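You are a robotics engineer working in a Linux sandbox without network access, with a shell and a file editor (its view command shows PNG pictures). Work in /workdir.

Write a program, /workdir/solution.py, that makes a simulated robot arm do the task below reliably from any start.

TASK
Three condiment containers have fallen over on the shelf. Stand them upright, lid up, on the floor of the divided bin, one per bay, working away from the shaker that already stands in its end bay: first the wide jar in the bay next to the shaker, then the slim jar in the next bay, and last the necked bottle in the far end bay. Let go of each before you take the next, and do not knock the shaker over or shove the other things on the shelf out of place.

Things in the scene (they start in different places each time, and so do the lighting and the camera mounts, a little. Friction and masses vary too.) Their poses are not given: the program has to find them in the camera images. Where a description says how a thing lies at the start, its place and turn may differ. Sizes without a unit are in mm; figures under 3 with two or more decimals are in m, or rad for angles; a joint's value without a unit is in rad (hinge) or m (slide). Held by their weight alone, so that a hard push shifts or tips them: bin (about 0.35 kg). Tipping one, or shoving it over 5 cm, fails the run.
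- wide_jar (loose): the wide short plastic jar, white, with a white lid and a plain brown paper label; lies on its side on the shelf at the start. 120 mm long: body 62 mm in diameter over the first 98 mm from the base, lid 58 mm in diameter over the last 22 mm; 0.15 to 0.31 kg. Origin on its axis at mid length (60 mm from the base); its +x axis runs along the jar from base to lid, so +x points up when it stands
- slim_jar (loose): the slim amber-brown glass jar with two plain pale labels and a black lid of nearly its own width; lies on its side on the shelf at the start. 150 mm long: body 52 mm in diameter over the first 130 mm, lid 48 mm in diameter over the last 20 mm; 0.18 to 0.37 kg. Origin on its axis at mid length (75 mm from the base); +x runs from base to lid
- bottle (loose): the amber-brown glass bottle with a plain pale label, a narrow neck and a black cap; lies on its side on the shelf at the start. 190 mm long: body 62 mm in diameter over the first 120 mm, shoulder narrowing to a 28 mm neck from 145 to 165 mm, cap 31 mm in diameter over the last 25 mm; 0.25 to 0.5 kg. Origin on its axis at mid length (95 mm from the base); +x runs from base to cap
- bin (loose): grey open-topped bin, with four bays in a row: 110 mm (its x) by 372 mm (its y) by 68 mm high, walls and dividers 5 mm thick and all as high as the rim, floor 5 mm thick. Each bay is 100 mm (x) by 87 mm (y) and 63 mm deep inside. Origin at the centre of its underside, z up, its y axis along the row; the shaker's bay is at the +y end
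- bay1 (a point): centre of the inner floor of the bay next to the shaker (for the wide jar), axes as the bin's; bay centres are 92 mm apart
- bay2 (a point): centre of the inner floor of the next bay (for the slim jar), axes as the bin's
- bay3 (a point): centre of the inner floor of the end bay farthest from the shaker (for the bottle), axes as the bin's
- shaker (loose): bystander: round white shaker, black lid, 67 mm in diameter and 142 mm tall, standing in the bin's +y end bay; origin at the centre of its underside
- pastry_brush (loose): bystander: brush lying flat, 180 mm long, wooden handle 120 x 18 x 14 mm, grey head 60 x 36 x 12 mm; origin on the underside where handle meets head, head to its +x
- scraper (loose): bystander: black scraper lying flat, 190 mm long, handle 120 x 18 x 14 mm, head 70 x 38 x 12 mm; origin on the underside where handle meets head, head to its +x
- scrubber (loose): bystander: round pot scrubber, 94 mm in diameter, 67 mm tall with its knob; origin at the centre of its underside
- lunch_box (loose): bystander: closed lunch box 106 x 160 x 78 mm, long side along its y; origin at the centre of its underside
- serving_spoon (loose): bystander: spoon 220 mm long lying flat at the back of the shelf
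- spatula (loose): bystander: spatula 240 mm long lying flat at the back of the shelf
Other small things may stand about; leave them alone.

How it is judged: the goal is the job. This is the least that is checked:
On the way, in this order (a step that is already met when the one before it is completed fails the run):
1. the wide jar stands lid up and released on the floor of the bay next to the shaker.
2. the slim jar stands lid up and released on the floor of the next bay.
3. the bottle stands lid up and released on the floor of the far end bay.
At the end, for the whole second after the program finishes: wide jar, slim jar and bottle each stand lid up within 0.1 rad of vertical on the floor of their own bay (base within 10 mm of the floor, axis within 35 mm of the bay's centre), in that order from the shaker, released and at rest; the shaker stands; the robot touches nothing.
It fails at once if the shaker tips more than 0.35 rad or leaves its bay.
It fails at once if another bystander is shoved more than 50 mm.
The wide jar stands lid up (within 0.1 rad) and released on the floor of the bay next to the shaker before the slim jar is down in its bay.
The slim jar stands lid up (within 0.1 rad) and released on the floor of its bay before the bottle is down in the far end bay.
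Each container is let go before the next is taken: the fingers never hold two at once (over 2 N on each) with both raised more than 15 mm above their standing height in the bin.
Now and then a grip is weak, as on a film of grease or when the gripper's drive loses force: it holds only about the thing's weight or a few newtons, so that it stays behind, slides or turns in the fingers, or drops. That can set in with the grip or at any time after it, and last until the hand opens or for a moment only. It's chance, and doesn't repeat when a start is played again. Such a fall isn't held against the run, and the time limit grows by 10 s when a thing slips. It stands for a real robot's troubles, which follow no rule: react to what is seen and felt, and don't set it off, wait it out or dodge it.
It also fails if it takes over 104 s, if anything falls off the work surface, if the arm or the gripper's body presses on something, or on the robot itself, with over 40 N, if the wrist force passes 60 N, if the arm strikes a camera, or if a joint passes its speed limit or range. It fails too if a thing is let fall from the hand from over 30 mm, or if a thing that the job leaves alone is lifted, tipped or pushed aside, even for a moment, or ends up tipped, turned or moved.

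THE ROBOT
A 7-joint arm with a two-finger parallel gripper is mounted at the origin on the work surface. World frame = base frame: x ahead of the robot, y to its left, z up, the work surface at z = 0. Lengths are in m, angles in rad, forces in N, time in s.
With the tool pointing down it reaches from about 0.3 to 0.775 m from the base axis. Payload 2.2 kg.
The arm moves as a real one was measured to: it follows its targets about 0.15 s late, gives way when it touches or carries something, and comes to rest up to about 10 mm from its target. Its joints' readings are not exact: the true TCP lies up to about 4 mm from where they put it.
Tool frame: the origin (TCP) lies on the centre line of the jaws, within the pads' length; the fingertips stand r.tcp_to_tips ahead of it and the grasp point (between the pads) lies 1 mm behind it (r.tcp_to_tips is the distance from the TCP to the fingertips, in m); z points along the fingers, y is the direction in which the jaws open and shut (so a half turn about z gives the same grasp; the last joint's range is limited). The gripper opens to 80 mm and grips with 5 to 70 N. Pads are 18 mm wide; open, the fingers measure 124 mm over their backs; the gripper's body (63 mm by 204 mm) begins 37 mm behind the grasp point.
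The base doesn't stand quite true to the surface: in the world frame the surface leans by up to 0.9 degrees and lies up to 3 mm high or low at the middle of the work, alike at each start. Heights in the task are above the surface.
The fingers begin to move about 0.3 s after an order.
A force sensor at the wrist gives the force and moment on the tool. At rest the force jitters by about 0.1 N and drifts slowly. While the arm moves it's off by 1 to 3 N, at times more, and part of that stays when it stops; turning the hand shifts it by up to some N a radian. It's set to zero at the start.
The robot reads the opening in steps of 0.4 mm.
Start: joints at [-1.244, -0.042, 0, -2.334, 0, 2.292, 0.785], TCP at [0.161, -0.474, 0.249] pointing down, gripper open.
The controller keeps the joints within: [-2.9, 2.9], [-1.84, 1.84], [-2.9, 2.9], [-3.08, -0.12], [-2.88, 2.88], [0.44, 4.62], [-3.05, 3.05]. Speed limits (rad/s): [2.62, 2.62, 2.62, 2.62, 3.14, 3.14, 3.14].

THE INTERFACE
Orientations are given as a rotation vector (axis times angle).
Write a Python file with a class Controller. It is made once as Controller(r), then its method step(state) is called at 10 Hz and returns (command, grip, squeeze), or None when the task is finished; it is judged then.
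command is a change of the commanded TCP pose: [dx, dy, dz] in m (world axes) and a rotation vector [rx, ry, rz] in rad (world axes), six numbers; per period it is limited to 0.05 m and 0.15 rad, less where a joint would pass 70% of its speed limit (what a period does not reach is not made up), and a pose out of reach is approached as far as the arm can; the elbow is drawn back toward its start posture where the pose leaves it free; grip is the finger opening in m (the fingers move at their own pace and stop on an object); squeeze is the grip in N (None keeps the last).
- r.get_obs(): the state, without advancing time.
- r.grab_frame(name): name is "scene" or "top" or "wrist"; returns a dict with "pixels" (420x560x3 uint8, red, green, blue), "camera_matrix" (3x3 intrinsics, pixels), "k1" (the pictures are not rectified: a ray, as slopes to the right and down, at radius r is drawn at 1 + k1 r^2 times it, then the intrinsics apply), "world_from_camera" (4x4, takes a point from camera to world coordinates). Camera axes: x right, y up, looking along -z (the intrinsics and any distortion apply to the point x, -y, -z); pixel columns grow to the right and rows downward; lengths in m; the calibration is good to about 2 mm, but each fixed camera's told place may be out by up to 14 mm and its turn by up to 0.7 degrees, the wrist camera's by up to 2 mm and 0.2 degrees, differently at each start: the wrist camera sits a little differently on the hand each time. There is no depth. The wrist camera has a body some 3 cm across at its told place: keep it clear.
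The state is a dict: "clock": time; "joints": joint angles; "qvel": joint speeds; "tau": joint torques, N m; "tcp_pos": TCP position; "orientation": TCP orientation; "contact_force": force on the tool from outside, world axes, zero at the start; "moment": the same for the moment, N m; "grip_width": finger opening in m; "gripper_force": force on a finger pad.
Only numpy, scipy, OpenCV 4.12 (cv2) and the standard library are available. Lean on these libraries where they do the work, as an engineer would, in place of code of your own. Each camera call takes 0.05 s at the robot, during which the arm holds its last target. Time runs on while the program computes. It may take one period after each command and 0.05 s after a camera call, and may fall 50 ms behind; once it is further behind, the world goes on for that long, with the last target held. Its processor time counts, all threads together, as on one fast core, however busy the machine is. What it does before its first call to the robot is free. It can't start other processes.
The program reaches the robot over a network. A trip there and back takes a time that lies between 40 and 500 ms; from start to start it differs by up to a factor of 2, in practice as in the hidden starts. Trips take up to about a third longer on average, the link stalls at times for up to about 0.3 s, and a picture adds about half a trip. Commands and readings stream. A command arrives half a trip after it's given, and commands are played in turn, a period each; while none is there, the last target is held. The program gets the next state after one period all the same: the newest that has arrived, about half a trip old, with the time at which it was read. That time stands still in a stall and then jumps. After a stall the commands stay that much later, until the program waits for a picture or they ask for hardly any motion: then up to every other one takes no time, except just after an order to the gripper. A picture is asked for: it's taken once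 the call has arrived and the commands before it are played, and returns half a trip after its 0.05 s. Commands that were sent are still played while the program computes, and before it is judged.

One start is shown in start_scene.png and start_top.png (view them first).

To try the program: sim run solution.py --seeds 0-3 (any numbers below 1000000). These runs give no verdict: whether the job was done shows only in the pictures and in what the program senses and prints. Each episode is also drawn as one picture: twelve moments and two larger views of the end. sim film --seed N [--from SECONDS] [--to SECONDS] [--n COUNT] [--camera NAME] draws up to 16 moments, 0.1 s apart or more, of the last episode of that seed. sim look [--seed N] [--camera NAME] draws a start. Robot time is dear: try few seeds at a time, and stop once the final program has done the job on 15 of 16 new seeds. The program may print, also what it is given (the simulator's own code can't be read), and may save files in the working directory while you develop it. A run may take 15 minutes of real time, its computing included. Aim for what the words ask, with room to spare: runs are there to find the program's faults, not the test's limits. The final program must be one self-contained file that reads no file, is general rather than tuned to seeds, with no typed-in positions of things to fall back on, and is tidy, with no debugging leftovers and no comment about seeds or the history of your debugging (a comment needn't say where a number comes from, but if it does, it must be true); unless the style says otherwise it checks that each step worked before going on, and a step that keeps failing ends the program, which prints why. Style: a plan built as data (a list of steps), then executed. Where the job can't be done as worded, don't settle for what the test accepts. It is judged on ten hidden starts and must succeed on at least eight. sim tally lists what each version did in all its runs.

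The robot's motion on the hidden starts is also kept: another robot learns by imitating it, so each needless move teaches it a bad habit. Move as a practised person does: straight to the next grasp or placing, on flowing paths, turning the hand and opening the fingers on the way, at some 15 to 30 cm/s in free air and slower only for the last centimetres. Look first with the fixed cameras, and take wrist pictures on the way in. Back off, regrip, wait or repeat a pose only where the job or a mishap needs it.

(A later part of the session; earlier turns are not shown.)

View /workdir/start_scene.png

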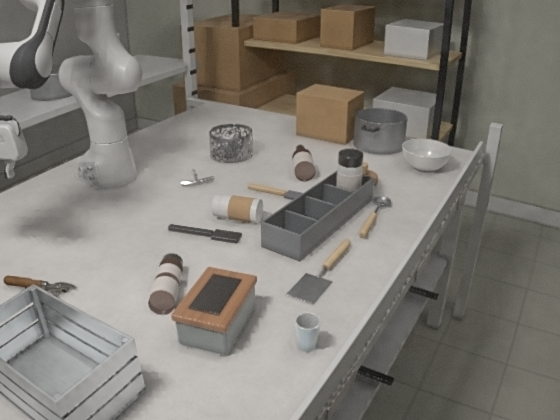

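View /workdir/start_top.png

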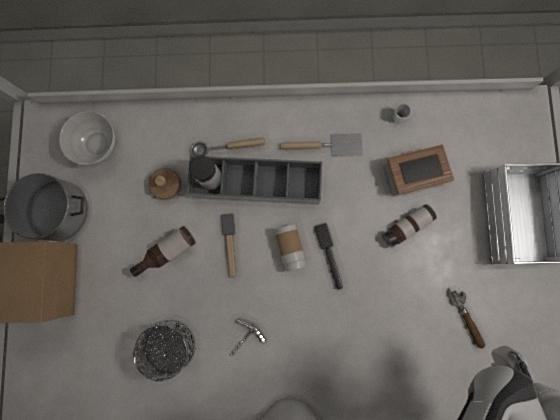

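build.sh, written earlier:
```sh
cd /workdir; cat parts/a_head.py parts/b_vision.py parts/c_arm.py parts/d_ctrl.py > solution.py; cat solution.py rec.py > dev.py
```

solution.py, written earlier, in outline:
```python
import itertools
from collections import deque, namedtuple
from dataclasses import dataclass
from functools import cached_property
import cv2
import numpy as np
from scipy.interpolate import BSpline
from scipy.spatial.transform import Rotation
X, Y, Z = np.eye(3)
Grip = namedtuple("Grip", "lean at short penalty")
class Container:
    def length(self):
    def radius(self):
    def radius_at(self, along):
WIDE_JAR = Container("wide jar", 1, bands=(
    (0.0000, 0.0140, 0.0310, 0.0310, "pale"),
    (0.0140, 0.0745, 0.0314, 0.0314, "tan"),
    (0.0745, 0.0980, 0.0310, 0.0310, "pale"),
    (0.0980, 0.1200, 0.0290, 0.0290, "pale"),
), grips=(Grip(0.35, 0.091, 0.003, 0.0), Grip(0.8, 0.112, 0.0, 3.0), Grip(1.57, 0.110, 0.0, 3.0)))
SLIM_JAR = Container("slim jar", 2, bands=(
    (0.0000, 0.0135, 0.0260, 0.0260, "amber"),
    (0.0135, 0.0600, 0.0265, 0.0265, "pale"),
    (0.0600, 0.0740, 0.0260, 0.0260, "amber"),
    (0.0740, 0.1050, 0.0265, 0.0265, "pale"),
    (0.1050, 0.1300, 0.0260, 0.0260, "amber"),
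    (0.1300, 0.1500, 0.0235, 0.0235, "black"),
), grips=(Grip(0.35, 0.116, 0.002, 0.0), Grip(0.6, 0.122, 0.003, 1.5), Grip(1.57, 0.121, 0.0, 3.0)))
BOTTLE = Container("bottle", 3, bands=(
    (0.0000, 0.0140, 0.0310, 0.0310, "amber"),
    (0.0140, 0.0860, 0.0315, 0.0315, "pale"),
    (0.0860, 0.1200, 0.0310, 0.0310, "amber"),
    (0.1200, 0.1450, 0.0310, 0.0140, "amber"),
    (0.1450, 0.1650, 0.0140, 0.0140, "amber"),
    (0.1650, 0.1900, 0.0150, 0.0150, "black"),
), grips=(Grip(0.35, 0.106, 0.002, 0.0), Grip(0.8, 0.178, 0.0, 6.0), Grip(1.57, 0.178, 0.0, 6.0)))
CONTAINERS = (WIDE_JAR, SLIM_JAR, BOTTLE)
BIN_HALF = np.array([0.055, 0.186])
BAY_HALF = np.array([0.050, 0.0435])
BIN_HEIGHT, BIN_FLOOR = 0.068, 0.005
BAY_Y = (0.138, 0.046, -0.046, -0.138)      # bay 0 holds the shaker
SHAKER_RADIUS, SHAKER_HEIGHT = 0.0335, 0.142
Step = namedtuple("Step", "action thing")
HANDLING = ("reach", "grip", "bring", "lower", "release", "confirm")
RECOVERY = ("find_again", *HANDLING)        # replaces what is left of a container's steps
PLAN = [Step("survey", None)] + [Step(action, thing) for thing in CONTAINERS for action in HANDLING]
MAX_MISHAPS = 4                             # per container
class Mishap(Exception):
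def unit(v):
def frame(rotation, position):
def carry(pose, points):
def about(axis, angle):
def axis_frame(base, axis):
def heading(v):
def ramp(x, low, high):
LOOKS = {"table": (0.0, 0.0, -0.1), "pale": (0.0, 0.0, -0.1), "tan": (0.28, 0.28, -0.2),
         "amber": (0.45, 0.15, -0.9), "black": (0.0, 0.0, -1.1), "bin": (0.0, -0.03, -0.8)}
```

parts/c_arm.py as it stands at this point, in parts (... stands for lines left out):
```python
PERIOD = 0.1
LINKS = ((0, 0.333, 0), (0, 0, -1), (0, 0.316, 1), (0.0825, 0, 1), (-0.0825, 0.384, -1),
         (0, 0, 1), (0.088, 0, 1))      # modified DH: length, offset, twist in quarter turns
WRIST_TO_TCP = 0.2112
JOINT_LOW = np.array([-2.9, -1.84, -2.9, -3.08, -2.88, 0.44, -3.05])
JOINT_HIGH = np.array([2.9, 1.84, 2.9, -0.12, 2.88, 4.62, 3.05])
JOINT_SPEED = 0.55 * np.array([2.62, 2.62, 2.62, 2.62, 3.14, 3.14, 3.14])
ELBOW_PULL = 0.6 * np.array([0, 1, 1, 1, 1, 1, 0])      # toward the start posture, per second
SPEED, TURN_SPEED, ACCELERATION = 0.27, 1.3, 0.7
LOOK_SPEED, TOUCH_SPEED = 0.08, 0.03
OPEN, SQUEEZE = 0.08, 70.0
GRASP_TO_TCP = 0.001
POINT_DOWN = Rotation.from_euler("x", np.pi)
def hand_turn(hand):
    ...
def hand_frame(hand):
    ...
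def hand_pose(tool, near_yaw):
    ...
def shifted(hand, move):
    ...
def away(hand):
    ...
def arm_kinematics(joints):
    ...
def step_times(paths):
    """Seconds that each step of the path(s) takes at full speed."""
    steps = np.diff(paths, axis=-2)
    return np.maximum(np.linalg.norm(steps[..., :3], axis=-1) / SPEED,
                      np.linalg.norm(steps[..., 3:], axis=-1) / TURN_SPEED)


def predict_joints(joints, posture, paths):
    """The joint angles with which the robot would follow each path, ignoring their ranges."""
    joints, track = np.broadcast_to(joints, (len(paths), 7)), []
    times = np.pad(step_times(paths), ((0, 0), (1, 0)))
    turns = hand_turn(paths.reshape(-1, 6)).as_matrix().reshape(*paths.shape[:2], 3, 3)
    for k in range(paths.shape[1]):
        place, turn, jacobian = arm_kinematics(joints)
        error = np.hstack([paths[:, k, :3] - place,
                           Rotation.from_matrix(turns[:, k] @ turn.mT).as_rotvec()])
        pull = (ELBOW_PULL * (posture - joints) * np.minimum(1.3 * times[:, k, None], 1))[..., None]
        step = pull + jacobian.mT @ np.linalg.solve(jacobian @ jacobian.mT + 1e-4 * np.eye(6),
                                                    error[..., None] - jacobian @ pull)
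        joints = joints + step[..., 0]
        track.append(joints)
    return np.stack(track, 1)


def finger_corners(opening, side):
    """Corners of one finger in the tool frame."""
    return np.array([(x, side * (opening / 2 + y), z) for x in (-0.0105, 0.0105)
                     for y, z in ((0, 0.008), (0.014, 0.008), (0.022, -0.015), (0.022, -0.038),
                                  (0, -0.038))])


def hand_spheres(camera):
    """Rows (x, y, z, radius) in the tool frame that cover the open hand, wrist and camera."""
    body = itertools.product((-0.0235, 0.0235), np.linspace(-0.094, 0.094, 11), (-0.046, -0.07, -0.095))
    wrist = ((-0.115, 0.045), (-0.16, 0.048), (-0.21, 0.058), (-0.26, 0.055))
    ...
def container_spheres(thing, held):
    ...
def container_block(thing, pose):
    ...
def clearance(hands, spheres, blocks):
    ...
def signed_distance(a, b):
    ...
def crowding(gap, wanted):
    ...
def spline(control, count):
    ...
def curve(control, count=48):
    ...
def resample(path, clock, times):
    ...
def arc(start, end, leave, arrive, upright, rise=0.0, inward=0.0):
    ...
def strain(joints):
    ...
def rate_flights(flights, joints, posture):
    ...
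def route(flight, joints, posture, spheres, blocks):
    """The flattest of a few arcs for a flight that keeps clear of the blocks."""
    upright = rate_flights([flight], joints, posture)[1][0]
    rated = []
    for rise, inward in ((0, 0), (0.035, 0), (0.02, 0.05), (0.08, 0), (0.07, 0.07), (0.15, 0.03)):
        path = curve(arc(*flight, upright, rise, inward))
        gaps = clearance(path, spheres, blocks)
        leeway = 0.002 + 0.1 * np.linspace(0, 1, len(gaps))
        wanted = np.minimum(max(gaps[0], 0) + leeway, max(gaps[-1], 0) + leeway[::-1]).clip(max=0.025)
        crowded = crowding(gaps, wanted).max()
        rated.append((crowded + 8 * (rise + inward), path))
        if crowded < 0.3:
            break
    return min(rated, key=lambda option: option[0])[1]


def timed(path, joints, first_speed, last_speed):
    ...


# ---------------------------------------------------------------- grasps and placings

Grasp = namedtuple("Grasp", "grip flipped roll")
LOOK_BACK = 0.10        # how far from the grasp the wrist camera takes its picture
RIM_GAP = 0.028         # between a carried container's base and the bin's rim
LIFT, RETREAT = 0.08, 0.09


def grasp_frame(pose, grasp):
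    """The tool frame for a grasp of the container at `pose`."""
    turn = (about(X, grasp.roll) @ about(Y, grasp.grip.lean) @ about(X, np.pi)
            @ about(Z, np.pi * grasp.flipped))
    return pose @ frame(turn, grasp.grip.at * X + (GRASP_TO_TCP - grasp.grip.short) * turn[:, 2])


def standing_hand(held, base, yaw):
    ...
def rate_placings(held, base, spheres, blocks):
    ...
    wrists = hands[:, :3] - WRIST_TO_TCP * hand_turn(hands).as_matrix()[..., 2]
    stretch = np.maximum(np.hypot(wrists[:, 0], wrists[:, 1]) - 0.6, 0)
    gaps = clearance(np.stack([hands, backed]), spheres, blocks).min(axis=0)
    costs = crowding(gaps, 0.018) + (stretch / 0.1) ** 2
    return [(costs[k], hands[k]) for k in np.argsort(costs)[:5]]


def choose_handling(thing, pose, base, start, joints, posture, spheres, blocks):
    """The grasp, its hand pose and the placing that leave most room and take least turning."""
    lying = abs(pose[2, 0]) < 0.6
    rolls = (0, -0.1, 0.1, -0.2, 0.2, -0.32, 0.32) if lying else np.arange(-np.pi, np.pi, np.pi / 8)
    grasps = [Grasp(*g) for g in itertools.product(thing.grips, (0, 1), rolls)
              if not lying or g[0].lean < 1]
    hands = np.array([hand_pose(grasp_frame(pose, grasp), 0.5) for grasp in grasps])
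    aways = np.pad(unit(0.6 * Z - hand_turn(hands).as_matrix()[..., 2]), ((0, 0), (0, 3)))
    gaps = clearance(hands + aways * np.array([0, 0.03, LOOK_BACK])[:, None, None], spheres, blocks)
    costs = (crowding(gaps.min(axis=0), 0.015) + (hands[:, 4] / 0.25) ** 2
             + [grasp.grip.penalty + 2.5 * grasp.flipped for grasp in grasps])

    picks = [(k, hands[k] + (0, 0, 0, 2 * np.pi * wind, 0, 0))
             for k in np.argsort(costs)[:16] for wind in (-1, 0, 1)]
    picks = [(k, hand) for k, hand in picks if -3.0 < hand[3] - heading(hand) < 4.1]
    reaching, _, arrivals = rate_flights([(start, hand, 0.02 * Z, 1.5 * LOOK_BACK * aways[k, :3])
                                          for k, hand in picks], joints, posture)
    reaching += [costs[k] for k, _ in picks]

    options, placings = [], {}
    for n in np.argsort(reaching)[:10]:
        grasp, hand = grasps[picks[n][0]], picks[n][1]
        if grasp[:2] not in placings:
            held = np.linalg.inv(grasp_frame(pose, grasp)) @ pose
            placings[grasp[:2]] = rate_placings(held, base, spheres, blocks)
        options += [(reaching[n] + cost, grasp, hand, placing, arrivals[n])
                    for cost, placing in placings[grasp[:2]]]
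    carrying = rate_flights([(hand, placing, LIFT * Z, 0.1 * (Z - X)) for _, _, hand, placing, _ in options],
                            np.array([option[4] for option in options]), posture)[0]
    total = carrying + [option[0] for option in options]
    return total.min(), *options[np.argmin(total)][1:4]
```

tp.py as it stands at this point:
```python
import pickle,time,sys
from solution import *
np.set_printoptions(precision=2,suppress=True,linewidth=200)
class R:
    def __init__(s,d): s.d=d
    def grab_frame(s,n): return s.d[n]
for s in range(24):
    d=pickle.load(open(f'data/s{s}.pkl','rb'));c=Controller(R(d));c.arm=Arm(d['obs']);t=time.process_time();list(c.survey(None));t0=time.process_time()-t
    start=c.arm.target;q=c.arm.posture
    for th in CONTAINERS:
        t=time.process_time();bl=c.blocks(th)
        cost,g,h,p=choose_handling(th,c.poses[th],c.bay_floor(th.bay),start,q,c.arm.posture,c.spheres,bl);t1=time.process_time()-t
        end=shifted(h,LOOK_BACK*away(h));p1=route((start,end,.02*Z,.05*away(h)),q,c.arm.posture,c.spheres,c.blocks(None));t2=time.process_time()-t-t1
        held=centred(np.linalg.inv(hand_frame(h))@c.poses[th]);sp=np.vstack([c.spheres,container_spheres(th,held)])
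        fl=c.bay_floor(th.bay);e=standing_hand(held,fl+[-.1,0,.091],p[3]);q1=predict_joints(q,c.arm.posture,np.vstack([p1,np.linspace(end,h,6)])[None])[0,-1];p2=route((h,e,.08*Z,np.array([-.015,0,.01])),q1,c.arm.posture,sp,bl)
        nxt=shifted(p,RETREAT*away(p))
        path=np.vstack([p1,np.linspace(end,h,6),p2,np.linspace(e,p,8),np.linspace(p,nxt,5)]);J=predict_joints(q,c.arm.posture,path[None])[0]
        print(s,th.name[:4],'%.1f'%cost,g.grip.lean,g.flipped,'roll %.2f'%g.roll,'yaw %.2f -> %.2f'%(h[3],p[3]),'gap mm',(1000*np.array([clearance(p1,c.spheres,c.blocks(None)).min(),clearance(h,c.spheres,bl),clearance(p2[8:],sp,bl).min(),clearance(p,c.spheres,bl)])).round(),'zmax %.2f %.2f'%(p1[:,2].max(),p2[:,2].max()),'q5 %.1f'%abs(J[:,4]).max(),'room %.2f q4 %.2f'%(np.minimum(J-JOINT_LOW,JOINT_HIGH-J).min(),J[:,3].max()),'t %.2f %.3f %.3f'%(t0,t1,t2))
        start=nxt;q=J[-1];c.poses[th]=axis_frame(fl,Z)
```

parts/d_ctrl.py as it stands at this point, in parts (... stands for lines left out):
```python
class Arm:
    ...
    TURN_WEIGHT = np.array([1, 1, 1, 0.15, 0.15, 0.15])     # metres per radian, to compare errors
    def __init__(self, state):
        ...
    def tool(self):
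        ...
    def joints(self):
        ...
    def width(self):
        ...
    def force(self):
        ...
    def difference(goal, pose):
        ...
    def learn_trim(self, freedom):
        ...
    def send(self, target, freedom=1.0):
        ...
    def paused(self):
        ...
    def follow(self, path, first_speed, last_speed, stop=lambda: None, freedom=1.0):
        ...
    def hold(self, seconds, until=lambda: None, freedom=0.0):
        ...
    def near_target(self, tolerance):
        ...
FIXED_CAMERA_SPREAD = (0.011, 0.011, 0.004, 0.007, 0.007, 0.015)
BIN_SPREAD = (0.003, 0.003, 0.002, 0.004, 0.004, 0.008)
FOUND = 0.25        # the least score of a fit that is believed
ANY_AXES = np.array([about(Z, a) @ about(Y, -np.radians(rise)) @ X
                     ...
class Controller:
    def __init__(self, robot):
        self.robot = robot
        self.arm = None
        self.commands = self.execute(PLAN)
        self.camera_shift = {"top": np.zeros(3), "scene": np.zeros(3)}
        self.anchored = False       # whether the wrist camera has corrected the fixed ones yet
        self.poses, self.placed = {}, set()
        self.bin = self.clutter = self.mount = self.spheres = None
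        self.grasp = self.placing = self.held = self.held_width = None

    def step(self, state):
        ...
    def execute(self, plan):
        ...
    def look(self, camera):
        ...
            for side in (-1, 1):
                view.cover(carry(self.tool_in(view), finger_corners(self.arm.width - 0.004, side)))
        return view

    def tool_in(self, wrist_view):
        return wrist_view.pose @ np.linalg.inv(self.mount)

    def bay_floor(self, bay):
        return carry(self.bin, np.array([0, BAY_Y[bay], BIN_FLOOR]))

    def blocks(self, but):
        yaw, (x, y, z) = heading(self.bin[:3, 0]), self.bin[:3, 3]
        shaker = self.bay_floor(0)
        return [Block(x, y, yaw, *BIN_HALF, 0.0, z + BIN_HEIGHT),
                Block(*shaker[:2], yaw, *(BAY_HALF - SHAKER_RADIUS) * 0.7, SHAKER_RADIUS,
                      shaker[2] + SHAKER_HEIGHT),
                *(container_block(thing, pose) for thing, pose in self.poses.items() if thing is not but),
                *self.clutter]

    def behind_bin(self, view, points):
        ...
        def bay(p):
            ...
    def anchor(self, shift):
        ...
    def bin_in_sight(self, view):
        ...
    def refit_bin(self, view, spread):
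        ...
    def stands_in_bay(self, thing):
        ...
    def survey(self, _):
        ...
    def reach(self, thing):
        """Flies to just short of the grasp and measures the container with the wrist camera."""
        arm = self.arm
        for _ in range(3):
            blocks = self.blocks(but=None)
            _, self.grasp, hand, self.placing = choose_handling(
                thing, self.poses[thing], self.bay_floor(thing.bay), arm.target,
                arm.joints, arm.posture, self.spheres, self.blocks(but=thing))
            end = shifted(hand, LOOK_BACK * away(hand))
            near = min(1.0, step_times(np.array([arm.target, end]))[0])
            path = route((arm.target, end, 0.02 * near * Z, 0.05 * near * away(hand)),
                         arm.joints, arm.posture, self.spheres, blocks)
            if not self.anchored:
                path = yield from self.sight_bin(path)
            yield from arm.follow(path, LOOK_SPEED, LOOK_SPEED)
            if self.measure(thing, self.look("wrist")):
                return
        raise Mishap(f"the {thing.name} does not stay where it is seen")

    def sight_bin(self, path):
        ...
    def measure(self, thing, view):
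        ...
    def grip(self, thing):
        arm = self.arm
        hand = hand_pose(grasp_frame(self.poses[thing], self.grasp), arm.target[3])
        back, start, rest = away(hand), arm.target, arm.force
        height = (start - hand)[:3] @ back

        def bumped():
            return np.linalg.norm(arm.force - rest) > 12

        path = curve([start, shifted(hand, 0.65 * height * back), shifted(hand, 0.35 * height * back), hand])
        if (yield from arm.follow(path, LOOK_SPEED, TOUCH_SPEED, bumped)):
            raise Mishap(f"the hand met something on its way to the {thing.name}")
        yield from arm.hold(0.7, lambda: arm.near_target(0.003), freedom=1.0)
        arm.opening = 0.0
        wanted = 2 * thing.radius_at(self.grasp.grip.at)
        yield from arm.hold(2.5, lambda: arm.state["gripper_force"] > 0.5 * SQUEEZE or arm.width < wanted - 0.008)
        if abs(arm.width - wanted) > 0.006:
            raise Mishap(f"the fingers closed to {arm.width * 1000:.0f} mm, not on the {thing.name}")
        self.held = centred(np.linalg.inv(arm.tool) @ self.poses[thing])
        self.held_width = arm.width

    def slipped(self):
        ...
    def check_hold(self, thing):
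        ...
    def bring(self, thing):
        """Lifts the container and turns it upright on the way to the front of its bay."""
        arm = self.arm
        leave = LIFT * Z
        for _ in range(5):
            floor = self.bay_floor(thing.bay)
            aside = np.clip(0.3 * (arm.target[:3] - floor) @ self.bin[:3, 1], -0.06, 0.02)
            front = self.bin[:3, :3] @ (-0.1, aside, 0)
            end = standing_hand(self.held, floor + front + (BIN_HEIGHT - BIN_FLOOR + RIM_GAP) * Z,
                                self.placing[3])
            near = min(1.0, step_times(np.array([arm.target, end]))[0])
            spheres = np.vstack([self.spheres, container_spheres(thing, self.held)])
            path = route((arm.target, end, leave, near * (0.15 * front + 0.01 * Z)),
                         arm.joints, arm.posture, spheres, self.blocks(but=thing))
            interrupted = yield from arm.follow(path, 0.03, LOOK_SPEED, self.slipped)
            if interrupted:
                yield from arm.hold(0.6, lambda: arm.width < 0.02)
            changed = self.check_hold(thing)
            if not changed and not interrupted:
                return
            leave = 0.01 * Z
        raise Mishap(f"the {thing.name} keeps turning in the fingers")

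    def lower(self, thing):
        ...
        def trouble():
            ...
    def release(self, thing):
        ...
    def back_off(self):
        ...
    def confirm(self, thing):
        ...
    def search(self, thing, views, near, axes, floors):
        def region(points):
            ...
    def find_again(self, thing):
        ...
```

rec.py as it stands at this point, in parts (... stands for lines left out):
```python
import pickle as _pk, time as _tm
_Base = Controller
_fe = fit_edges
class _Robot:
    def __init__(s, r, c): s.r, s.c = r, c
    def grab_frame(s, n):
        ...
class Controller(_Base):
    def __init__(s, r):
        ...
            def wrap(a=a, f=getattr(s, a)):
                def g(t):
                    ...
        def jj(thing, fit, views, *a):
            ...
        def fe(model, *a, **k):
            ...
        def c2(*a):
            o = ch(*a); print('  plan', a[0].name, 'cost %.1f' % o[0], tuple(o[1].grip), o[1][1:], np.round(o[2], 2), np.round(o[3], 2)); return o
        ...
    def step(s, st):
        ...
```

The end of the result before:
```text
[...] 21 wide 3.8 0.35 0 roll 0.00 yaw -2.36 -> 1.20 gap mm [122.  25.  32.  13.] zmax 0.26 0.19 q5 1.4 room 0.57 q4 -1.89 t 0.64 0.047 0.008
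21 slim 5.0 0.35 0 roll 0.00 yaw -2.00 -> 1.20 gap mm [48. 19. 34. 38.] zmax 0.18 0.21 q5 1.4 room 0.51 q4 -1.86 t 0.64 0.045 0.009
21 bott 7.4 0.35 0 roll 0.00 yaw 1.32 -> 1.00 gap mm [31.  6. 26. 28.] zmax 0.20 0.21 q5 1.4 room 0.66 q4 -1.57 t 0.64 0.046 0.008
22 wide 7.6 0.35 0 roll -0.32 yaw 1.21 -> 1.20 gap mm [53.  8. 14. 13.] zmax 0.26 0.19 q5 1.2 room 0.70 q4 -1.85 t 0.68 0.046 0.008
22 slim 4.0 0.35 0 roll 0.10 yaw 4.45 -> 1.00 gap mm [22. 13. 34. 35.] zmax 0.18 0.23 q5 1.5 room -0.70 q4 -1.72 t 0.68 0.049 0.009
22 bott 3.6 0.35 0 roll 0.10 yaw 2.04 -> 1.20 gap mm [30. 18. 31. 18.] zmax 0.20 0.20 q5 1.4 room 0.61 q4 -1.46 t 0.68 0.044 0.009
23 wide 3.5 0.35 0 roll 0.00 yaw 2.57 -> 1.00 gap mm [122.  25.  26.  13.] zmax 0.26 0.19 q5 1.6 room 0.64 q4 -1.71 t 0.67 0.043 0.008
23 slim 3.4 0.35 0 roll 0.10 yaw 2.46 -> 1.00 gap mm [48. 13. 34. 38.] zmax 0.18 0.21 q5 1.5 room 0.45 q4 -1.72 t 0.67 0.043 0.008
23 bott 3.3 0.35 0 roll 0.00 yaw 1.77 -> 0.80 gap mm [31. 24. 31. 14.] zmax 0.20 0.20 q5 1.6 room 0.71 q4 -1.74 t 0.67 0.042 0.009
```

```bash
cd /workdir; python3 - <<'E'
c=open('parts/c_arm.py').read()
i=c.index('def predict_joints');j=c.index('def finger_corners')
c=c[:i]+'''def predict_joints(joints, posture, paths):
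    """The joint angles with which the robot would follow each path."""
    def solve(jacobian, error, wish):
        return wish + (jacobian.mT @ np.linalg.solve(
            jacobian @ jacobian.mT + 1e-4 * np.eye(6), error[..., None] - jacobian @ wish[..., None]))[..., 0]

    joints, track = np.broadcast_to(joints, (len(paths), 7)), []
    times = np.pad(step_times(paths), ((0, 0), (1, 0)))
    turns = hand_turn(paths.reshape(-1, 6)).as_matrix().reshape(*paths.shape[:2], 3, 3)
    for k in range(paths.shape[1]):
        place, turn, jacobian = arm_kinematics(joints)
        error = np.hstack([paths[:, k, :3] - place,
                           Rotation.from_matrix(turns[:, k] @ turn.mT).as_rotvec()])
        step = solve(jacobian, error, ELBOW_PULL * (posture - joints) * np.minimum(1.3 * times[:, k, None], 1))
        allowed = np.clip(step, JOINT_LOW + 0.02 - joints, JOINT_HIGH - 0.02 - joints)
        if (stopped := allowed != step).any():      # the other joints make up for one at its stop
            allowed += solve(jacobian * ~stopped[:, None], (jacobian @ (step - allowed)[..., None])[..., 0], 0 * step)
        joints = joints + allowed
        track.append(joints)
    return np.stack(track, 1)


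'''+c[j:]
open('parts/c_arm.py','w').write(c)
t=open('tp.py').read()
t=t.replace("'q5 %.1f'%abs(J[:,4]).max(),","'q5 %.1f q3 %.1f'%(abs(J[:,4]).max(),abs(J[:,2]).max()),'dq %.1f'%(abs(np.diff(J,axis=0)).max(1)/(step_times(path)+.01)).max(),")
open('tp.py','w').write(t)
E
sh build.sh; OMP_NUM_THREADS=1 python3 tp.py | cut -c1-130
```

```text
0 wide 2.9 0.35 0 roll 0.00 yaw 0.81 -> 1.00 gap mm [102.  20.  23.  13.] zmax 0.26 0.19 q5 1.4 q3 0.9 dq 1.5 room 0.74 q4 -1.81 t
0 slim 2.6 0.35 0 roll 0.00 yaw 1.47 -> 1.00 gap mm [48. 19. 34. 38.] zmax 0.18 0.21 q5 1.4 q3 0.6 dq 1.7 room 0.71 q4 -1.76 t 0.6
0 bott 3.8 0.35 0 roll 0.00 yaw 1.21 -> 1.00 gap mm [31. 23. 31. 15.] zmax 0.20 0.20 q5 1.3 q3 0.4 dq 1.8 room 0.72 q4 -1.60 t 0.6
1 wide 3.8 0.35 0 roll 0.00 yaw 0.84 -> 1.60 gap mm [43. 25. 31. 13.] zmax 0.26 0.21 q5 1.2 q3 0.5 dq 2.4 room 0.62 q4 -1.57 t 0.7
1 slim 2.7 0.35 0 roll -0.10 yaw 2.18 -> 1.40 gap mm [48. 13. 15. 38.] zmax 0.18 0.21 q5 1.1 q3 0.4 dq 3.4 room 0.36 q4 -1.78 t 0.
1 bott 2.9 0.35 0 roll 0.10 yaw 1.99 -> 1.00 gap mm [25. 17. 31. 28.] zmax 0.20 0.20 q5 1.4 q3 0.4 dq 2.5 room 0.46 q4 -1.85 t 0.7
2 wide 4.5 0.35 0 roll -0.20 yaw 1.67 -> 1.00 gap mm [43. 12. 21. 13.] zmax 0.26 0.19 q5 1.3 q3 1.2 dq 1.9 room 0.59 q4 -1.86 t 0.
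2 slim 4.7 0.35 0 roll 0.00 yaw -2.72 -> 1.00 gap mm [48. 19. 34. 38.] zmax 0.18 0.21 q5 1.4 q3 0.9 dq 1.9 room 0.76 q4 -1.82 t 0.
2 bott 11.8 0.35 1 roll -0.32 yaw 4.31 -> -2.00 gap mm [28.  7. 31. 19.] zmax 0.20 0.21 q5 1.3 q3 0.6 dq 1.3 room 0.64 q4 -1.23 t 
3 wide 5.3 0.35 0 roll 0.00 yaw -2.15 -> 1.00 gap mm [122.  25.  20.  13.] zmax 0.26 0.19 q5 1.5 q3 0.6 dq 3.7 room 0.22 q4 -1.75 
3 slim 2.4 0.35 0 roll 0.00 yaw 1.67 -> 0.80 gap mm [48. 19. 32. 28.] zmax 0.18 0.21 q5 1.5 q3 0.4 dq 1.6 room 0.73 q4 -1.79 t 0.6
3 bott 5.9 0.35 0 roll -0.20 yaw 1.63 -> 0.60 gap mm [35. 13. 31. 10.] zmax 0.20 0.20 q5 1.6 q3 0.5 dq 2.0 room 0.69 q4 -1.74 t 0.
4 wide 4.2 0.35 0 roll 0.00 yaw -1.27 -> 1.20 gap mm [53. 25. 28. 13.] zmax 0.26 0.19 q5 1.2 q3 0.7 dq 2.9 room 0.65 q4 -1.77 t 0.
4 slim 4.7 0.35 0 roll 0.00 yaw -1.67 -> 1.00 gap mm [48. 13. 34. 37.] zmax 0.18 0.21 q5 1.4 q3 0.5 dq 2.3 room 0.61 q4 -1.79 t 0.
4 bott 4.4 0.35 0 roll -0.10 yaw 2.22 -> 0.80 gap mm [50. 18. 32. 11.] zmax 0.20 0.20 q5 1.4 q3 0.4 dq 1.7 room 0.53 q4 -1.75 t 0.
5 wide 3.4 0.35 0 roll 0.00 yaw 2.08 -> 1.20 gap mm [122.  25.  32.  13.] zmax 0.26 0.19 q5 1.5 q3 0.5 dq 1.7 room 0.63 q4 -1.74 t
5 slim 4.3 0.35 0 roll 0.00 yaw -1.67 -> 1.00 gap mm [48. 19. 34. 38.] zmax 0.18 0.21 q5 1.6 q3 0.4 dq 2.4 room 0.66 q4 -1.84 t 0.
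5 bott 2.3 0.35 0 roll 0.00 yaw 1.13 -> 0.80 gap mm [50. 24. 32. 28.] zmax 0.20 0.20 q5 1.6 q3 0.4 dq 1.3 room 0.82 q4 -1.85 t 0.6
6 wide 4.3 0.35 0 roll 0.00 yaw -2.93 -> 1.40 gap mm [122.  25.  21.  13.] zmax 0.26 0.19 q5 1.3 q3 0.4 dq 1.7 room 0.52 q4 -1.89 
6 slim 3.0 0.35 0 roll -0.10 yaw 3.80 -> 1.20 gap mm [24. 13. 26. 38.] zmax 0.18 0.23 q5 1.5 q3 0.8 dq 6.0 room 0.02 q4 -1.92 t 0.
6 bott 2.9 0.35 0 roll 0.00 yaw 2.03 -> 1.00 gap mm [29. 19. 31. 28.] zmax 0.20 0.20 q5 1.4 q3 0.2 dq 2.4 room 0.50 q4 -1.90 t 0.6
7 wide 4.6 0.35 0 roll 0.00 yaw -2.47 -> 1.20 gap mm [122.  25.  31.  13.] zmax 0.26 0.19 q5 1.4 q3 0.9 dq 2.3 room 0.53 q4 -1.75 
7 slim 16.7 0.6 0 roll -0.32 yaw 1.99 -> 1.00 gap mm [26.  1. 19. 37.] zmax 0.18 0.22 q5 1.4 q3 0.7 dq 1.8 room 0.78 q4 -1.85 t 0.
7 bott 2.1 0.35 0 roll 0.00 yaw 1.24 -> 1.00 gap mm [52. 15. 31. 28.] zmax 0.21 0.20 q5 1.4 q3 0.4 dq 1.2 room 0.91 q4 -1.74 t 0.6
8 wide 3.4 0.35 0 roll 0.00 yaw 1.93 -> 1.40 gap mm [112.  25.  32.  13.] zmax 0.26 0.19 q5 1.3 q3 0.5 dq 1.9 room 0.63 q4 -1.82 t
8 slim 2.5 0.35 0 roll 0.00 yaw 2.65 -> 1.20 gap mm [48. 19. 17. 38.] zmax 0.18 0.21 q5 1.3 q3 0.3 dq 1.9 room 0.40 q4 -1.83 t 0.7
8 bott 2.7 0.35 0 roll 0.10 yaw 1.57 -> 1.00 gap mm [29. 15. 31. 28.] zmax 0.20 0.20 q5 1.4 q3 0.2 dq 1.6 room 0.62 q4 -1.83 t 0.7
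9 wide 3.0 0.35 0 roll 0.00 yaw 1.18 -> 1.40 gap mm [101.  24.  26.  13.] zmax 0.26 0.19 q5 1.1 q3 0.6 dq 1.8 room 0.70 q4 -1.82 t
9 slim 5.2 0.35 0 roll 0.10 yaw -1.87 -> 1.20 gap mm [48. 12. 34. 38.] zmax 0.18 0.21 q5 1.3 q3 0.5 dq 2.1 room 0.52 q4 -1.83 t 0.
9 bott 4.6 0.35 0 roll -0.10 yaw 1.90 -> 1.40 gap mm [31. 17. 24. 15.] zmax 0.20 0.20 q5 1.1 q3 0.3 dq 1.7 room 0.66 q4 -1.31 t 0.
10 wide 3.4 0.35 0 roll 0.00 yaw 2.63 -> 1.20 gap mm [122.  25.  32.  13.] zmax 0.26 0.19 q5 1.4 q3 0.5 dq 1.5 room 0.59 q4 -1.83 
10 slim 3.6 0.35 0 roll 0.00 yaw -1.08 -> 1.00 gap mm [48. 19. 25. 38.] zmax 0.18 0.21 q5 1.5 q3 0.3 dq 1.8 room 0.64 q4 -1.91 t 0
10 bott 2.8 0.35 0 roll 0.10 yaw 2.14 -> 1.00 gap mm [31. 18. 31. 28.] zmax 0.20 0.20 q5 1.4 q3 0.3 dq 2.3 room 0.55 q4 -1.79 t 0.
11 wide 3.0 0.35 0 roll 0.10 yaw -1.72 -> 0.80 gap mm [110.  20.  14.  13.] zmax 0.26 0.19 q5 1.4 q3 0.3 dq 1.3 room 0.34 q4 -1.83
11 slim 22.9 0.35 1 roll -0.10 yaw -1.39 -> 3.60 gap mm [48. 13. 19. 15.] zmax 0.18 0.23 q5 2.4 q3 1.4 dq 5.6 room -0.16 q4 -1.68 
11 bott 7.9 0.35 1 roll -0.10 yaw 4.13 -> -2.00 gap mm [39. 18. 16. 19.] zmax 0.20 0.21 q5 20.9 q3 25.7 dq 414.0 room -22.78 q4 0.
12 wide 3.8 0.35 0 roll 0.00 yaw 3.47 -> 1.00 gap mm [122.  24.  31.  13.] zmax 0.26 0.20 q5 1.7 q3 0.5 dq 1.6 room 0.50 q4 -1.73 
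12 slim 4.3 0.35 0 roll -0.10 yaw 3.00 -> 1.00 gap mm [48. 11. 34. 38.] zmax 0.18 0.21 q5 1.6 q3 0.7 dq 9.3 room 0.02 q4 -1.74 t 0
12 bott 25.4 0.35 0 roll -0.32 yaw 1.02 -> 0.80 gap mm [50. -5. 23. 28.] zmax 0.20 0.20 q5 1.5 q3 0.7 dq 1.7 room 0.77 q4 -1.76 t 
13 wide 4.0 0.35 0 roll 0.00 yaw -1.86 -> 1.20 gap mm [122.  25.  32.  13.] zmax 0.26 0.19 q5 1.6 q3 0.6 dq 2.3 room 0.57 q4 -1.82
13 slim 4.7 0.35 0 roll 0.10 yaw 2.90 -> 1.20 gap mm [48.  9. 34. 38.] zmax 0.18 0.21 q5 1.5 q3 0.5 dq 1.6 room 0.59 q4 -1.84 t 0.
13 bott 3.0 0.35 0 roll 0.00 yaw 1.52 -> 1.20 gap mm [30. 24. 32. 28.] zmax 0.20 0.21 q5 1.4 q3 0.3 dq 1.8 room 0.71 q4 -1.67 t 0.
14 wide 9.1 0.35 0 roll -0.20 yaw 1.28 -> 1.00 gap mm [67.  5. 31. 13.] zmax 0.26 0.21 q5 1.6 q3 0.8 dq 2.7 room 0.63 q4 -1.78 t 0
14 slim 5.5 0.35 0 roll 0.00 yaw -3.10 -> 1.00 gap mm [48. 19. 34. 32.] zmax 0.18 0.21 q5 1.5 q3 0.5 dq 2.4 room 0.52 q4 -1.75 t 0
14 bott 6.2 0.35 0 roll -0.20 yaw 1.27 -> 0.80 gap mm [34.  8. 27. 26.] zmax 0.20 0.20 q5 1.5 q3 0.5 dq 2.0 room 0.74 q4 -1.71 t 0
15 wide 4.5 0.35 0 roll 0.00 yaw -1.57 -> 0.80 gap mm [93. 25. 26. 13.] zmax 0.26 0.19 q5 0.4 q3 1.3 dq 3.0 room 0.29 q4 -1.94 t 0
15 slim 9.6 0.35 0 roll 0.20 yaw -1.34 -> 0.60 gap mm [48.  5. 19. 20.] zmax 0.18 0.21 q5 0.9 q3 1.3 dq 2.3 room 0.31 q4 -1.87 t 0
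15 bott 2.8 0.35 0 roll 0.00 yaw 2.16 -> 0.80 gap mm [41. 24. 31. 28.] zmax 0.20 0.20 q5 1.4 q3 1.3 dq 2.2 room 0.45 q4 -1.73 t 0.
16 wide 4.3 0.35 0 roll 0.00 yaw 4.04 -> 1.20 gap mm [122.  24.  32.  13.] zmax 0.26 0.19 q5 1.6 q3 1.0 dq 21.3 room 0.02 q4 -1.73
16 slim 3.4 0.35 0 roll 0.00 yaw -0.99 -> 0.60 gap mm [48. 19. 34. 18.] zmax 0.18 0.21 q5 1.4 q3 0.7 dq 2.4 room 0.26 q4 -1.73 t 0
16 bott 17.4 0.35 1 roll -0.10 yaw -2.05 -> -2.00 gap mm [50. 18. 31. 16.] zmax 0.20 0.20 q5 2.4 q3 3.0 dq 44.3 room -0.18 q4 -1.7
17 wide 3.5 0.35 0 roll 0.10 yaw 2.24 -> 1.20 gap mm [65. 19. 32. 13.] zmax 0.26 0.19 q5 1.4 q3 0.5 dq 2.4 room 0.53 q4 -1.89 t 0.
17 slim 2.9 0.35 0 roll 0.00 yaw 2.77 -> 1.20 gap mm [23. 19. 34. 38.] zmax 0.18 0.21 q5 1.3 q3 0.4 dq 1.8 room 0.67 q4 -1.83 t 0.
17 bott 2.1 0.35 0 roll 0.00 yaw 1.15 -> 1.00 gap mm [50. 14. 31. 28.] zmax 0.20 0.20 q5 1.3 q3 0.4 dq 1.3 room 0.85 q4 -1.83 t 0.
18 wide 4.3 0.35 0 roll 0.10 yaw 4.38 -> 1.20 gap mm [73. 19. 32. 13.] zmax 0.26 0.23 q5 1.6 q3 0.6 dq 1.4 room 0.02 q4 -1.71 t 0.
18 slim 2.3 0.35 0 roll 0.00 yaw 1.21 -> 1.00 gap mm [48. 19. 15. 38.] zmax 0.18 0.21 q5 1.6 q3 0.3 dq 1.4 room 0.80 q4 -1.84 t 0.
18 bott 2.8 0.35 0 roll 0.00 yaw 1.80 -> 1.00 gap mm [32. 13. 26. 28.] zmax 0.20 0.20 q5 1.5 q3 0.3 dq 1.6 room 0.79 q4 -1.77 t 0.
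19 wide 3.5 0.35 0 roll 0.00 yaw 2.65 -> 1.20 gap mm [122.  25.  32.  13.] zmax 0.26 0.21 q5 1.5 q3 0.4 dq 1.5 room 0.56 q4 -1.73 
19 slim 3.1 0.35 0 roll -0.10 yaw 3.93 -> 1.00 gap mm [39. 13. 21. 38.] zmax 0.18 0.21 q5 1.6 q3 0.6 dq 2.6 room 0.04 q4 -1.81 t 0
19 bott 2.7 0.35 0 roll 0.10 yaw 2.00 -> 1.00 gap mm [41. 18. 31. 19.] zmax 0.20 0.20 q5 1.5 q3 0.3 dq 2.0 room 0.63 q4 -1.73 t 0.
20 wide 3.5 0.35 0 roll 0.00 yaw 2.03 -> 1.20 gap mm [122.  25.  31.  13.] zmax 0.26 0.19 q5 1.2 q3 0.7 dq 1.9 room 0.59 q4 -1.77 
20 slim 4.5 0.35 0 roll 0.00 yaw -1.90 -> 1.00 gap mm [48. 19. 34. 36.] zmax 0.18 0.21 q5 1.4 q3 0.5 dq 2.2 room 0.58 q4 -1.80 t 0
20 bott 3.3 0.35 0 roll 0.00 yaw 1.33 -> 0.80 gap mm [31. 24. 32. 17.] zmax 0.20 0.21 q5 1.5 q3 0.3 dq 1.8 room 0.63 q4 -1.72 t 0.
21 wide 3.8 0.35 0 roll 0.00 yaw -2.36 -> 1.20 gap mm [122.  25.  32.  13.] zmax 0.26 0.19 q5 1.4 q3 0.6 dq 1.8 room 0.57 q4 -1.89
21 slim 5.0 0.35 0 roll 0.00 yaw -2.00 -> 1.20 gap mm [48. 19. 34. 38.] zmax 0.18 0.21 q5 1.4 q3 0.5 dq 2.3 room 0.51 q4 -1.86 t 0
21 bott 7.4 0.35 0 roll 0.00 yaw 1.32 -> 1.00 gap mm [31.  6. 26. 28.] zmax 0.20 0.21 q5 1.4 q3 0.3 dq 1.9 room 0.66 q4 -1.57 t 0.
22 wide 7.6 0.35 0 roll -0.32 yaw 1.21 -> 1.20 gap mm [53.  8. 14. 13.] zmax 0.26 0.19 q5 1.2 q3 1.3 dq 1.9 room 0.70 q4 -1.85 t 0
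22 slim 4.0 0.35 0 roll 0.10 yaw 4.45 -> 1.00 gap mm [22. 13. 34. 35.] zmax 0.18 0.23 q5 1.5 q3 1.3 dq 6.9 room 0.02 q4 -1.72 t 0.
22 bott 3.6 0.35 0 roll 0.10 yaw 2.04 -> 1.20 gap mm [30. 18. 31. 18.] zmax 0.20 0.20 q5 1.4 q3 0.3 dq 2.0 room 0.61 q4 -1.46 t 0.
23 wide 3.5 0.35 0 roll 0.00 yaw 2.57 -> 1.00 gap mm [122.  25.  26.  13.] zmax 0.26 0.19 q5 1.6 q3 0.5 dq 1.6 room 0.64 q4 -1.71 
23 slim 3.4 0.35 0 roll 0.10 yaw 2.46 -> 1.00 gap mm [48. 13. 34. 38.] zmax 0.18 0.21 q5 1.5 q3 0.5 dq 2.9 room 0.45 q4 -1.72 t 0.
23 bott 3.3 0.35 0 roll 0.00 yaw 1.77 -> 0.80 gap mm [31. 24. 31. 14.] zmax 0.20 0.20 q5 1.6 q3 0.4 dq 1.7 room 0.71 q4 -1.74 t 0.
```

```bash
cd /workdir; python3 - <<'E'
c=open('parts/c_arm.py').read()
i=c.index('def arc(');j=c.index('    rated = []')
c=c[:i]+'''# A flight sets off along the vector `leave` and comes in from `arrive`. Its style gives the share
# of the yaw and of the lean that is done at each control pose. Yawing while the tool points down
# keeps the wrist from winding up where tool and forearm would line up.
Flight = namedtuple("Flight", "start end leave arrive styles")
EVENLY = ((0, 0, 0.15, 0.55, 0.95, 1), (0, 0, 0.15, 0.55, 0.95, 1))
YAW_FIRST = ((0, 0, 0.25, 0.9, 1, 1), (0, 0, 0.2, 0.3, 0.9, 1))
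YAW_MIDWAY = ((0, 0, 0.0, 0.45, 0.97, 1), (0, 0, 0.7, 0.78, 0.9, 1))
LEAN_FIRST = ((0, 0, 0.1, 0.5, 0.95, 1), (0, 0, 0.6, 1, 1, 1))


def arc(flight, style, rise=0.0, inward=0.0):
    """Control poses of a flight; it bends away from the robot's base if it would pass near."""
    start, end, (yawed, leant) = flight.start, flight.end, style
    out, back = start[:3] + flight.leave, end[:3] + flight.arrive
    middle = (out + back) / 2
    radius = np.hypot(*middle[:2])
    swerve = rise * Z + middle * (1, 1, 0) / radius * (max(0.0, 0.46 - radius) - inward)
    places = [start[:3], start[:3] + flight.leave / 2, 0.85 * out + 0.15 * back + 0.8 * swerve,
              middle + swerve, back + 0.5 * rise * Z, end[:3]]
    return np.hstack([places, start[3:] + np.column_stack([yawed, yawed, leant]) * (end - start)[3:]])


def strain(paths, joints):
    """The cost of each track of joint angles: its travel, and nearing stops or awkward postures."""
    def excess(values, limit):
        return np.maximum(values.max(axis=1) - limit, 0)

    steps = abs(np.diff(joints, axis=1))
    room = np.minimum(joints - JOINT_LOW, JOINT_HIGH - joints).min(axis=2)
    return (0.4 * np.linalg.norm(steps, axis=2).sum(axis=1)
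            + excess(steps.max(axis=2) / (step_times(paths) + 0.03), 2.0)
            + (excess(-room, -0.2) / 0.15) ** 2
            + (excess(joints[..., 3], -1.0) / 0.2) ** 2             # elbow stretched
            + (excess(abs(joints[..., 4]), 1.7) / 0.3) ** 2         # forearm twisted
            + (excess(joints[:, -4:, 5], 3.3) / 0.15) ** 2)         # wrist bent backward


def rate_flights(flights, joints, posture, finals=None):
    """Each flight's cost in its best style, that style, and the joint angles that it ends with.

    `finals` are poses to which the flights go straight on.
    """
    count = len(flights[0].styles)
    controls = np.array([arc(flight, style) for flight in flights for style in flight.styles])
    paths = spline(controls.swapaxes(0, 1), 26).swapaxes(0, 1)
    if finals is not None:
        onward = np.linspace(paths[:, -1], np.repeat(finals, count, axis=0), 5, axis=1)
        paths = np.concatenate([paths, onward[:, 1:]], axis=1)
    tracks = predict_joints(np.repeat(np.broadcast_to(joints, (len(flights), 7)), count, axis=0), posture, paths)
    costs = strain(paths, tracks).reshape(-1, count) + 0.2 * (np.arange(count) > 0)
    best = costs.argmin(axis=1)
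    return (costs.min(axis=1), [flights[0].styles[k] for k in best],
            tracks[count * np.arange(len(flights)) + best, -1])


def route(flight, style, spheres, blocks):
    """The flattest of a few arcs for a flight that keeps clear of the blocks."""
'''+c[j:]
c=c.replace("arc(*flight, upright, rise, inward)","arc(flight, style, rise, inward)")
i=c.index('def choose_handling')
c=c[:i]+'''def nearness(start, end):
    """From 0 for a flight of no length to 1 for one of a second or more."""
    return min(1.0, step_times(np.array([start, end]))[0])


def flight_to_grasp(start, hand):
    back = away(hand)
    end = shifted(hand, LOOK_BACK * back)
    size = nearness(start, end)
    return Flight(start, end, 0.02 * size * Z, 0.05 * size * back, (EVENLY, YAW_FIRST, YAW_MIDWAY, LEAN_FIRST))


def flight_to_bay(start, placing, bin_pose, lift):
    """Ends in front of the bay, with the container upright and higher than the rim."""
    aside = np.clip(0.3 * (start - placing)[:3] @ bin_pose[:3, 1], -0.06, 0.02)
    front = bin_pose[:3, :3] @ (-FRONT, aside, 0)
    end = shifted(placing, front + (BIN_HEIGHT - BIN_FLOOR + RIM_GAP) * Z)
    return Flight(start, end, lift * Z, nearness(start, end) * (0.15 * front + 0.01 * Z), (EVENLY, YAW_FIRST))


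Handling = namedtuple("Handling", "cost grasp hand style yaw carry_style")


def choose_handling(thing, pose, bin_pose, arm, spheres, blocks):
    """The grasp and the placing that leave most room and ask least of the arm."""
    lying = abs(pose[2, 0]) < 0.6
    rolls = (0, -0.1, 0.1, -0.2, 0.2, -0.32, 0.32) if lying else np.arange(-np.pi, np.pi, np.pi / 8)
    grasps = [Grasp(*g) for g in itertools.product(thing.grips, (0, 1), rolls)
              if not lying or g[0].lean < 1]
    hands = np.array([hand_pose(grasp_frame(pose, grasp), 0.5) for grasp in grasps])
    aways = np.pad(unit(0.6 * Z - hand_turn(hands).as_matrix()[..., 2]), ((0, 0), (0, 3)))
    gaps = clearance(hands + aways * np.array([0, 0.03, LOOK_BACK])[:, None, None], spheres, blocks)
    costs = (crowding(gaps.min(axis=0), 0.015) + (hands[:, 4] / 0.22) ** 2
             + [grasp.grip.penalty + 2.5 * grasp.flipped for grasp in grasps])

    picks = [(k, hands[k] + (0, 0, 0, 2 * np.pi * wind, 0, 0))
             for k in np.argsort(costs)[:12] for wind in (-1, 0, 1)]
    picks = [(k, hand) for k, hand in picks if -3.0 < hand[3] - heading(hand) < 4.1]
    reaching, styles, arrivals = rate_flights([flight_to_grasp(arm.target, hand) for _, hand in picks],
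                                              arm.joints, arm.posture, [hand for _, hand in picks])
    reaching += [costs[k] for k, _ in picks]

    options, placings = [], {}
    for n in np.argsort(reaching)[:8]:
        grasp = grasps[picks[n][0]]
        if grasp[:2] not in placings:
            held = np.linalg.inv(grasp_frame(pose, grasp)) @ pose
            placings[grasp[:2]] = rate_placings(held, bay_floor(bin_pose, thing.bay), spheres, blocks)
        options += [(n, reaching[n] + cost, placing) for cost, placing in placings[grasp[:2]]]
    numbers, so_far, placings = map(np.array, zip(*options))
    carrying, carry_styles, _ = rate_flights(
        [flight_to_bay(picks[n][1], placing, bin_pose, LIFT) for n, placing in zip(numbers, placings)],
        arrivals[numbers], arm.posture, placings)
    best = np.argmin(so_far + carrying)
    n = numbers[best]
    return Handling((so_far + carrying)[best], grasps[picks[n][0]], picks[n][1], styles[n],
                    placings[best, 3], carry_styles[best])

'''
c=c.replace("LIFT, RETREAT = 0.08, 0.09","FRONT = 0.10            # how far before its bay a carried container's hold is checked\nLIFT, RETREAT = 0.08, 0.09")
c=c.replace('def grasp_frame','''def bay_floor(bin_pose, bay):
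    return carry(bin_pose, np.array([0, BAY_Y[bay], BIN_FLOOR]))


def grasp_frame''')
open('parts/c_arm.py','w').write(c)
d=open('parts/d_ctrl.py').read()
i=d.index('    def bay_floor');j=d.index('    def blocks')
d=d[:i]+d[j:]
d=d.replace("self.bay_floor(","bay_floor(self.bin, ")
i=d.index('            blocks = self.blocks(but=None)');j=d.index('            if not self.anchored:\n                path')
d=d[:i]+'''            self.handling = choose_handling(thing, self.poses[thing], self.bin, arm, self.spheres,
                                            self.blocks(but=thing))
            path = route(flight_to_grasp(arm.target, self.handling.hand), self.handling.style,
                         self.spheres, self.blocks(but=None))
'''+d[j:]
i=d.index('        leave = LIFT * Z');j=d.index('            interrupted = ')
d=d[:i]+'''        lift = LIFT
        for _ in range(5):
            placing = standing_hand(self.held, bay_floor(self.bin, thing.bay), self.handling.yaw)
            path = route(flight_to_bay(arm.target, placing, self.bin, lift), self.handling.carry_style,
                         np.vstack([self.spheres, container_spheres(thing, self.held)]), self.blocks(but=thing))
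'''+d[j:]
d=d.replace("leave = 0.01 * Z","lift = 0.01").replace("self.grasp = self.placing = ","self.handling = ").replace("self.grasp)","self.handling.grasp)").replace("self.grasp.grip","self.handling.grasp.grip")
open('parts/d_ctrl.py','w').write(d)
r=open('rec.py').read()
r=r.replace("np.round(o[2], 2), np.round(o[3], 2))","np.round(o[2], 2), 'yaw %.1f' % o.yaw)")
open('rec.py','w').write(r)
E
cat > tp.py <<'E'
import pickle,time,sys
from solution import *
np.set_printoptions(precision=2,suppress=True,linewidth=200)
class R:
    def __init__(s,d): s.d=d
    def grab_frame(s,n): return s.d[n]
ST={EVENLY:'E',YAW_FIRST:'Y',YAW_MIDWAY:'M',LEAN_FIRST:'L'}
for s in range(24):
    d=pickle.load(open(f'data/s{s}.pkl','rb'));c=Controller(R(d));a=c.arm=Arm(d['obs']);list(c.survey(None))
    for th in CONTAINERS:
        t=time.process_time();bl=c.blocks(th);start=a.target
        H=choose_handling(th,c.poses[th],c.bin,a,c.spheres,bl);t1=time.process_time()-t;h=H.hand;g=H.grasp
        p1=route(flight_to_grasp(start,h),H.style,c.spheres,c.blocks(None))
        held=centred(np.linalg.inv(hand_frame(h))@c.poses[th]);sp=np.vstack([c.spheres,container_spheres(th,held)])
        fl=bay_floor(c.bin,th.bay);p=standing_hand(held,fl,H.yaw);p2=route(flight_to_bay(h,p,c.bin,LIFT),H.carry_style,sp,bl)
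        nxt=shifted(p,RETREAT*away(p))
        path=np.vstack([p1,np.linspace(p1[-1],h,6),p2,np.linspace(p2[-1],p,8),np.linspace(p,nxt,5)]);J=predict_joints(a.joints,a.posture,path[None])[0]
        dq=(abs(np.diff(J,axis=0)).max(1)/(step_times(path)+.01)).max();room=np.minimum(J-JOINT_LOW,JOINT_HIGH-J).min()
        if H.cost>5 or dq>3 or room<.2: print(s,th.name[:4],'%.1f'%H.cost,g.grip.lean,g.flipped,ST[H.style]+ST[H.carry_style],'roll %.2f'%g.roll,'yaw %.2f -> %.2f'%(h[3],p[3]),'gap',(1000*np.array([clearance(p1,c.spheres,c.blocks(None)).min(),clearance(h,c.spheres,bl),clearance(p2[8:],sp,bl).min(),clearance(p,c.spheres,bl)])).round(),'q5 %.1f q3 %.1f q6 %.1f'%(abs(J[:,4]).max(),abs(J[:,2]).max(),J[:,5].max()),'dq %.1f room %.2f'%(dq,room),'t %.3f'%t1)
        a.target=nxt;a.state=dict(a.state,joints=J[-1]);c.poses[th]=axis_frame(fl,Z)
E
sh build.sh; OMP_NUM_THREADS=1 python3 tp.py
```

```text
2 bott 12.5 0.35 1 EE roll -0.32 yaw 4.31 -> -2.00 gap [28.  7. 32. 19.] q5 1.3 q3 0.6 q6 2.3 dq 1.3 room 0.65 t 0.058
3 wide 7.0 0.35 0 EY roll 0.00 yaw -2.15 -> 1.20 gap [122.  25.  19.  13.] q5 1.3 q3 0.6 q6 3.4 dq 3.2 room 0.22 t 0.065
3 bott 6.3 0.35 0 EE roll -0.20 yaw 1.63 -> 0.60 gap [35. 13. 31. 10.] q5 1.6 q3 0.5 q6 2.8 dq 2.0 room 0.69 t 0.057
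4 wide 5.2 0.35 0 EY roll 0.00 yaw -1.27 -> 1.40 gap [53. 25. 25. 13.] q5 1.0 q3 0.7 q6 2.7 dq 2.6 room 0.65 t 0.056
4 slim 5.2 0.35 0 MY roll 0.00 yaw -1.67 -> 1.20 gap [48. 13. 34. 38.] q5 1.2 q3 0.5 q6 2.7 dq 2.1 room 0.61 t 0.056
6 slim 5.8 0.35 0 LE roll 0.00 yaw 3.80 -> 1.20 gap [25. 19. 28. 38.] q5 1.5 q3 0.5 q6 3.5 dq 3.4 room 0.31 t 0.053
7 slim 17.3 0.6 0 EE roll -0.32 yaw 1.99 -> 1.00 gap [26.  1. 30. 37.] q5 1.5 q3 0.6 q6 2.7 dq 2.0 room 0.65 t 0.057
9 slim 5.6 0.35 0 MY roll 0.10 yaw -1.87 -> 1.20 gap [48. 12. 34. 38.] q5 1.3 q3 0.5 q6 2.9 dq 2.3 room 0.51 t 0.054
12 slim 6.5 0.35 0 LE roll 0.00 yaw 3.00 -> 1.00 gap [48. 10. 34. 38.] q5 1.6 q3 0.3 q6 3.5 dq 1.8 room 0.32 t 0.052
12 bott 26.1 0.35 0 EE roll -0.32 yaw 1.02 -> 0.80 gap [50. -5. 18. 28.] q5 1.4 q3 0.7 q6 3.0 dq 1.8 room 0.77 t 0.054
14 wide 9.8 0.35 0 EE roll -0.20 yaw 1.28 -> 1.20 gap [67.  5. 31. 13.] q5 1.4 q3 0.8 q6 2.8 dq 2.6 room 0.63 t 0.057
14 slim 5.6 0.35 0 LY roll 0.00 yaw -3.10 -> 1.00 gap [48. 19. 34. 32.] q5 1.4 q3 0.5 q6 3.0 dq 2.5 room 0.53 t 0.058
14 bott 6.6 0.35 0 EE roll -0.20 yaw 1.27 -> 0.80 gap [34.  8. 27. 26.] q5 1.5 q3 0.6 q6 2.8 dq 2.0 room 0.74 t 0.063
15 wide 5.3 0.35 0 EY roll 0.00 yaw -1.57 -> 1.00 gap [93. 25. 31. 13.] q5 0.5 q3 1.3 q6 3.1 dq 2.7 room 0.43 t 0.065
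15 slim 10.2 0.35 0 MY roll 0.20 yaw -1.34 -> 0.80 gap [48.  5. 34. 30.] q5 1.5 q3 1.2 q6 2.8 dq 1.9 room 0.61 t 0.056
16 wide 6.5 0.35 0 ME roll 0.10 yaw 4.04 -> 1.20 gap [117.  19.  32.  13.] q5 1.6 q3 0.3 q6 3.4 dq 5.1 room 0.26 t 0.060
18 wide 5.5 0.35 0 EY roll 0.00 yaw -1.90 -> 1.20 gap [61. 24. 30. 13.] q5 0.4 q3 1.3 q6 3.0 dq 2.4 room 0.17 t 0.062
21 slim 5.4 0.35 0 MY roll 0.00 yaw -2.00 -> 1.40 gap [48. 19. 34. 38.] q5 1.2 q3 0.5 q6 2.8 dq 2.5 room 0.51 t 0.053
21 bott 7.6 0.35 0 EE roll 0.00 yaw 1.32 -> 1.00 gap [31.  6. 27. 28.] q5 1.4 q3 0.3 q6 2.7 dq 2.0 room 0.66 t 0.059
22 wide 8.2 0.35 0 EE roll -0.32 yaw 1.21 -> 1.20 gap [53.  8. 24. 13.] q5 1.2 q3 1.2 q6 2.9 dq 2.0 room 0.73 t 0.060
22 slim 7.0 0.35 1 EE roll 0.00 yaw 1.31 -> -2.40 gap [40. 19. 34. 13.] q5 1.8 q3 1.1 q6 3.2 dq 2.0 room 0.47 t 0.063
```

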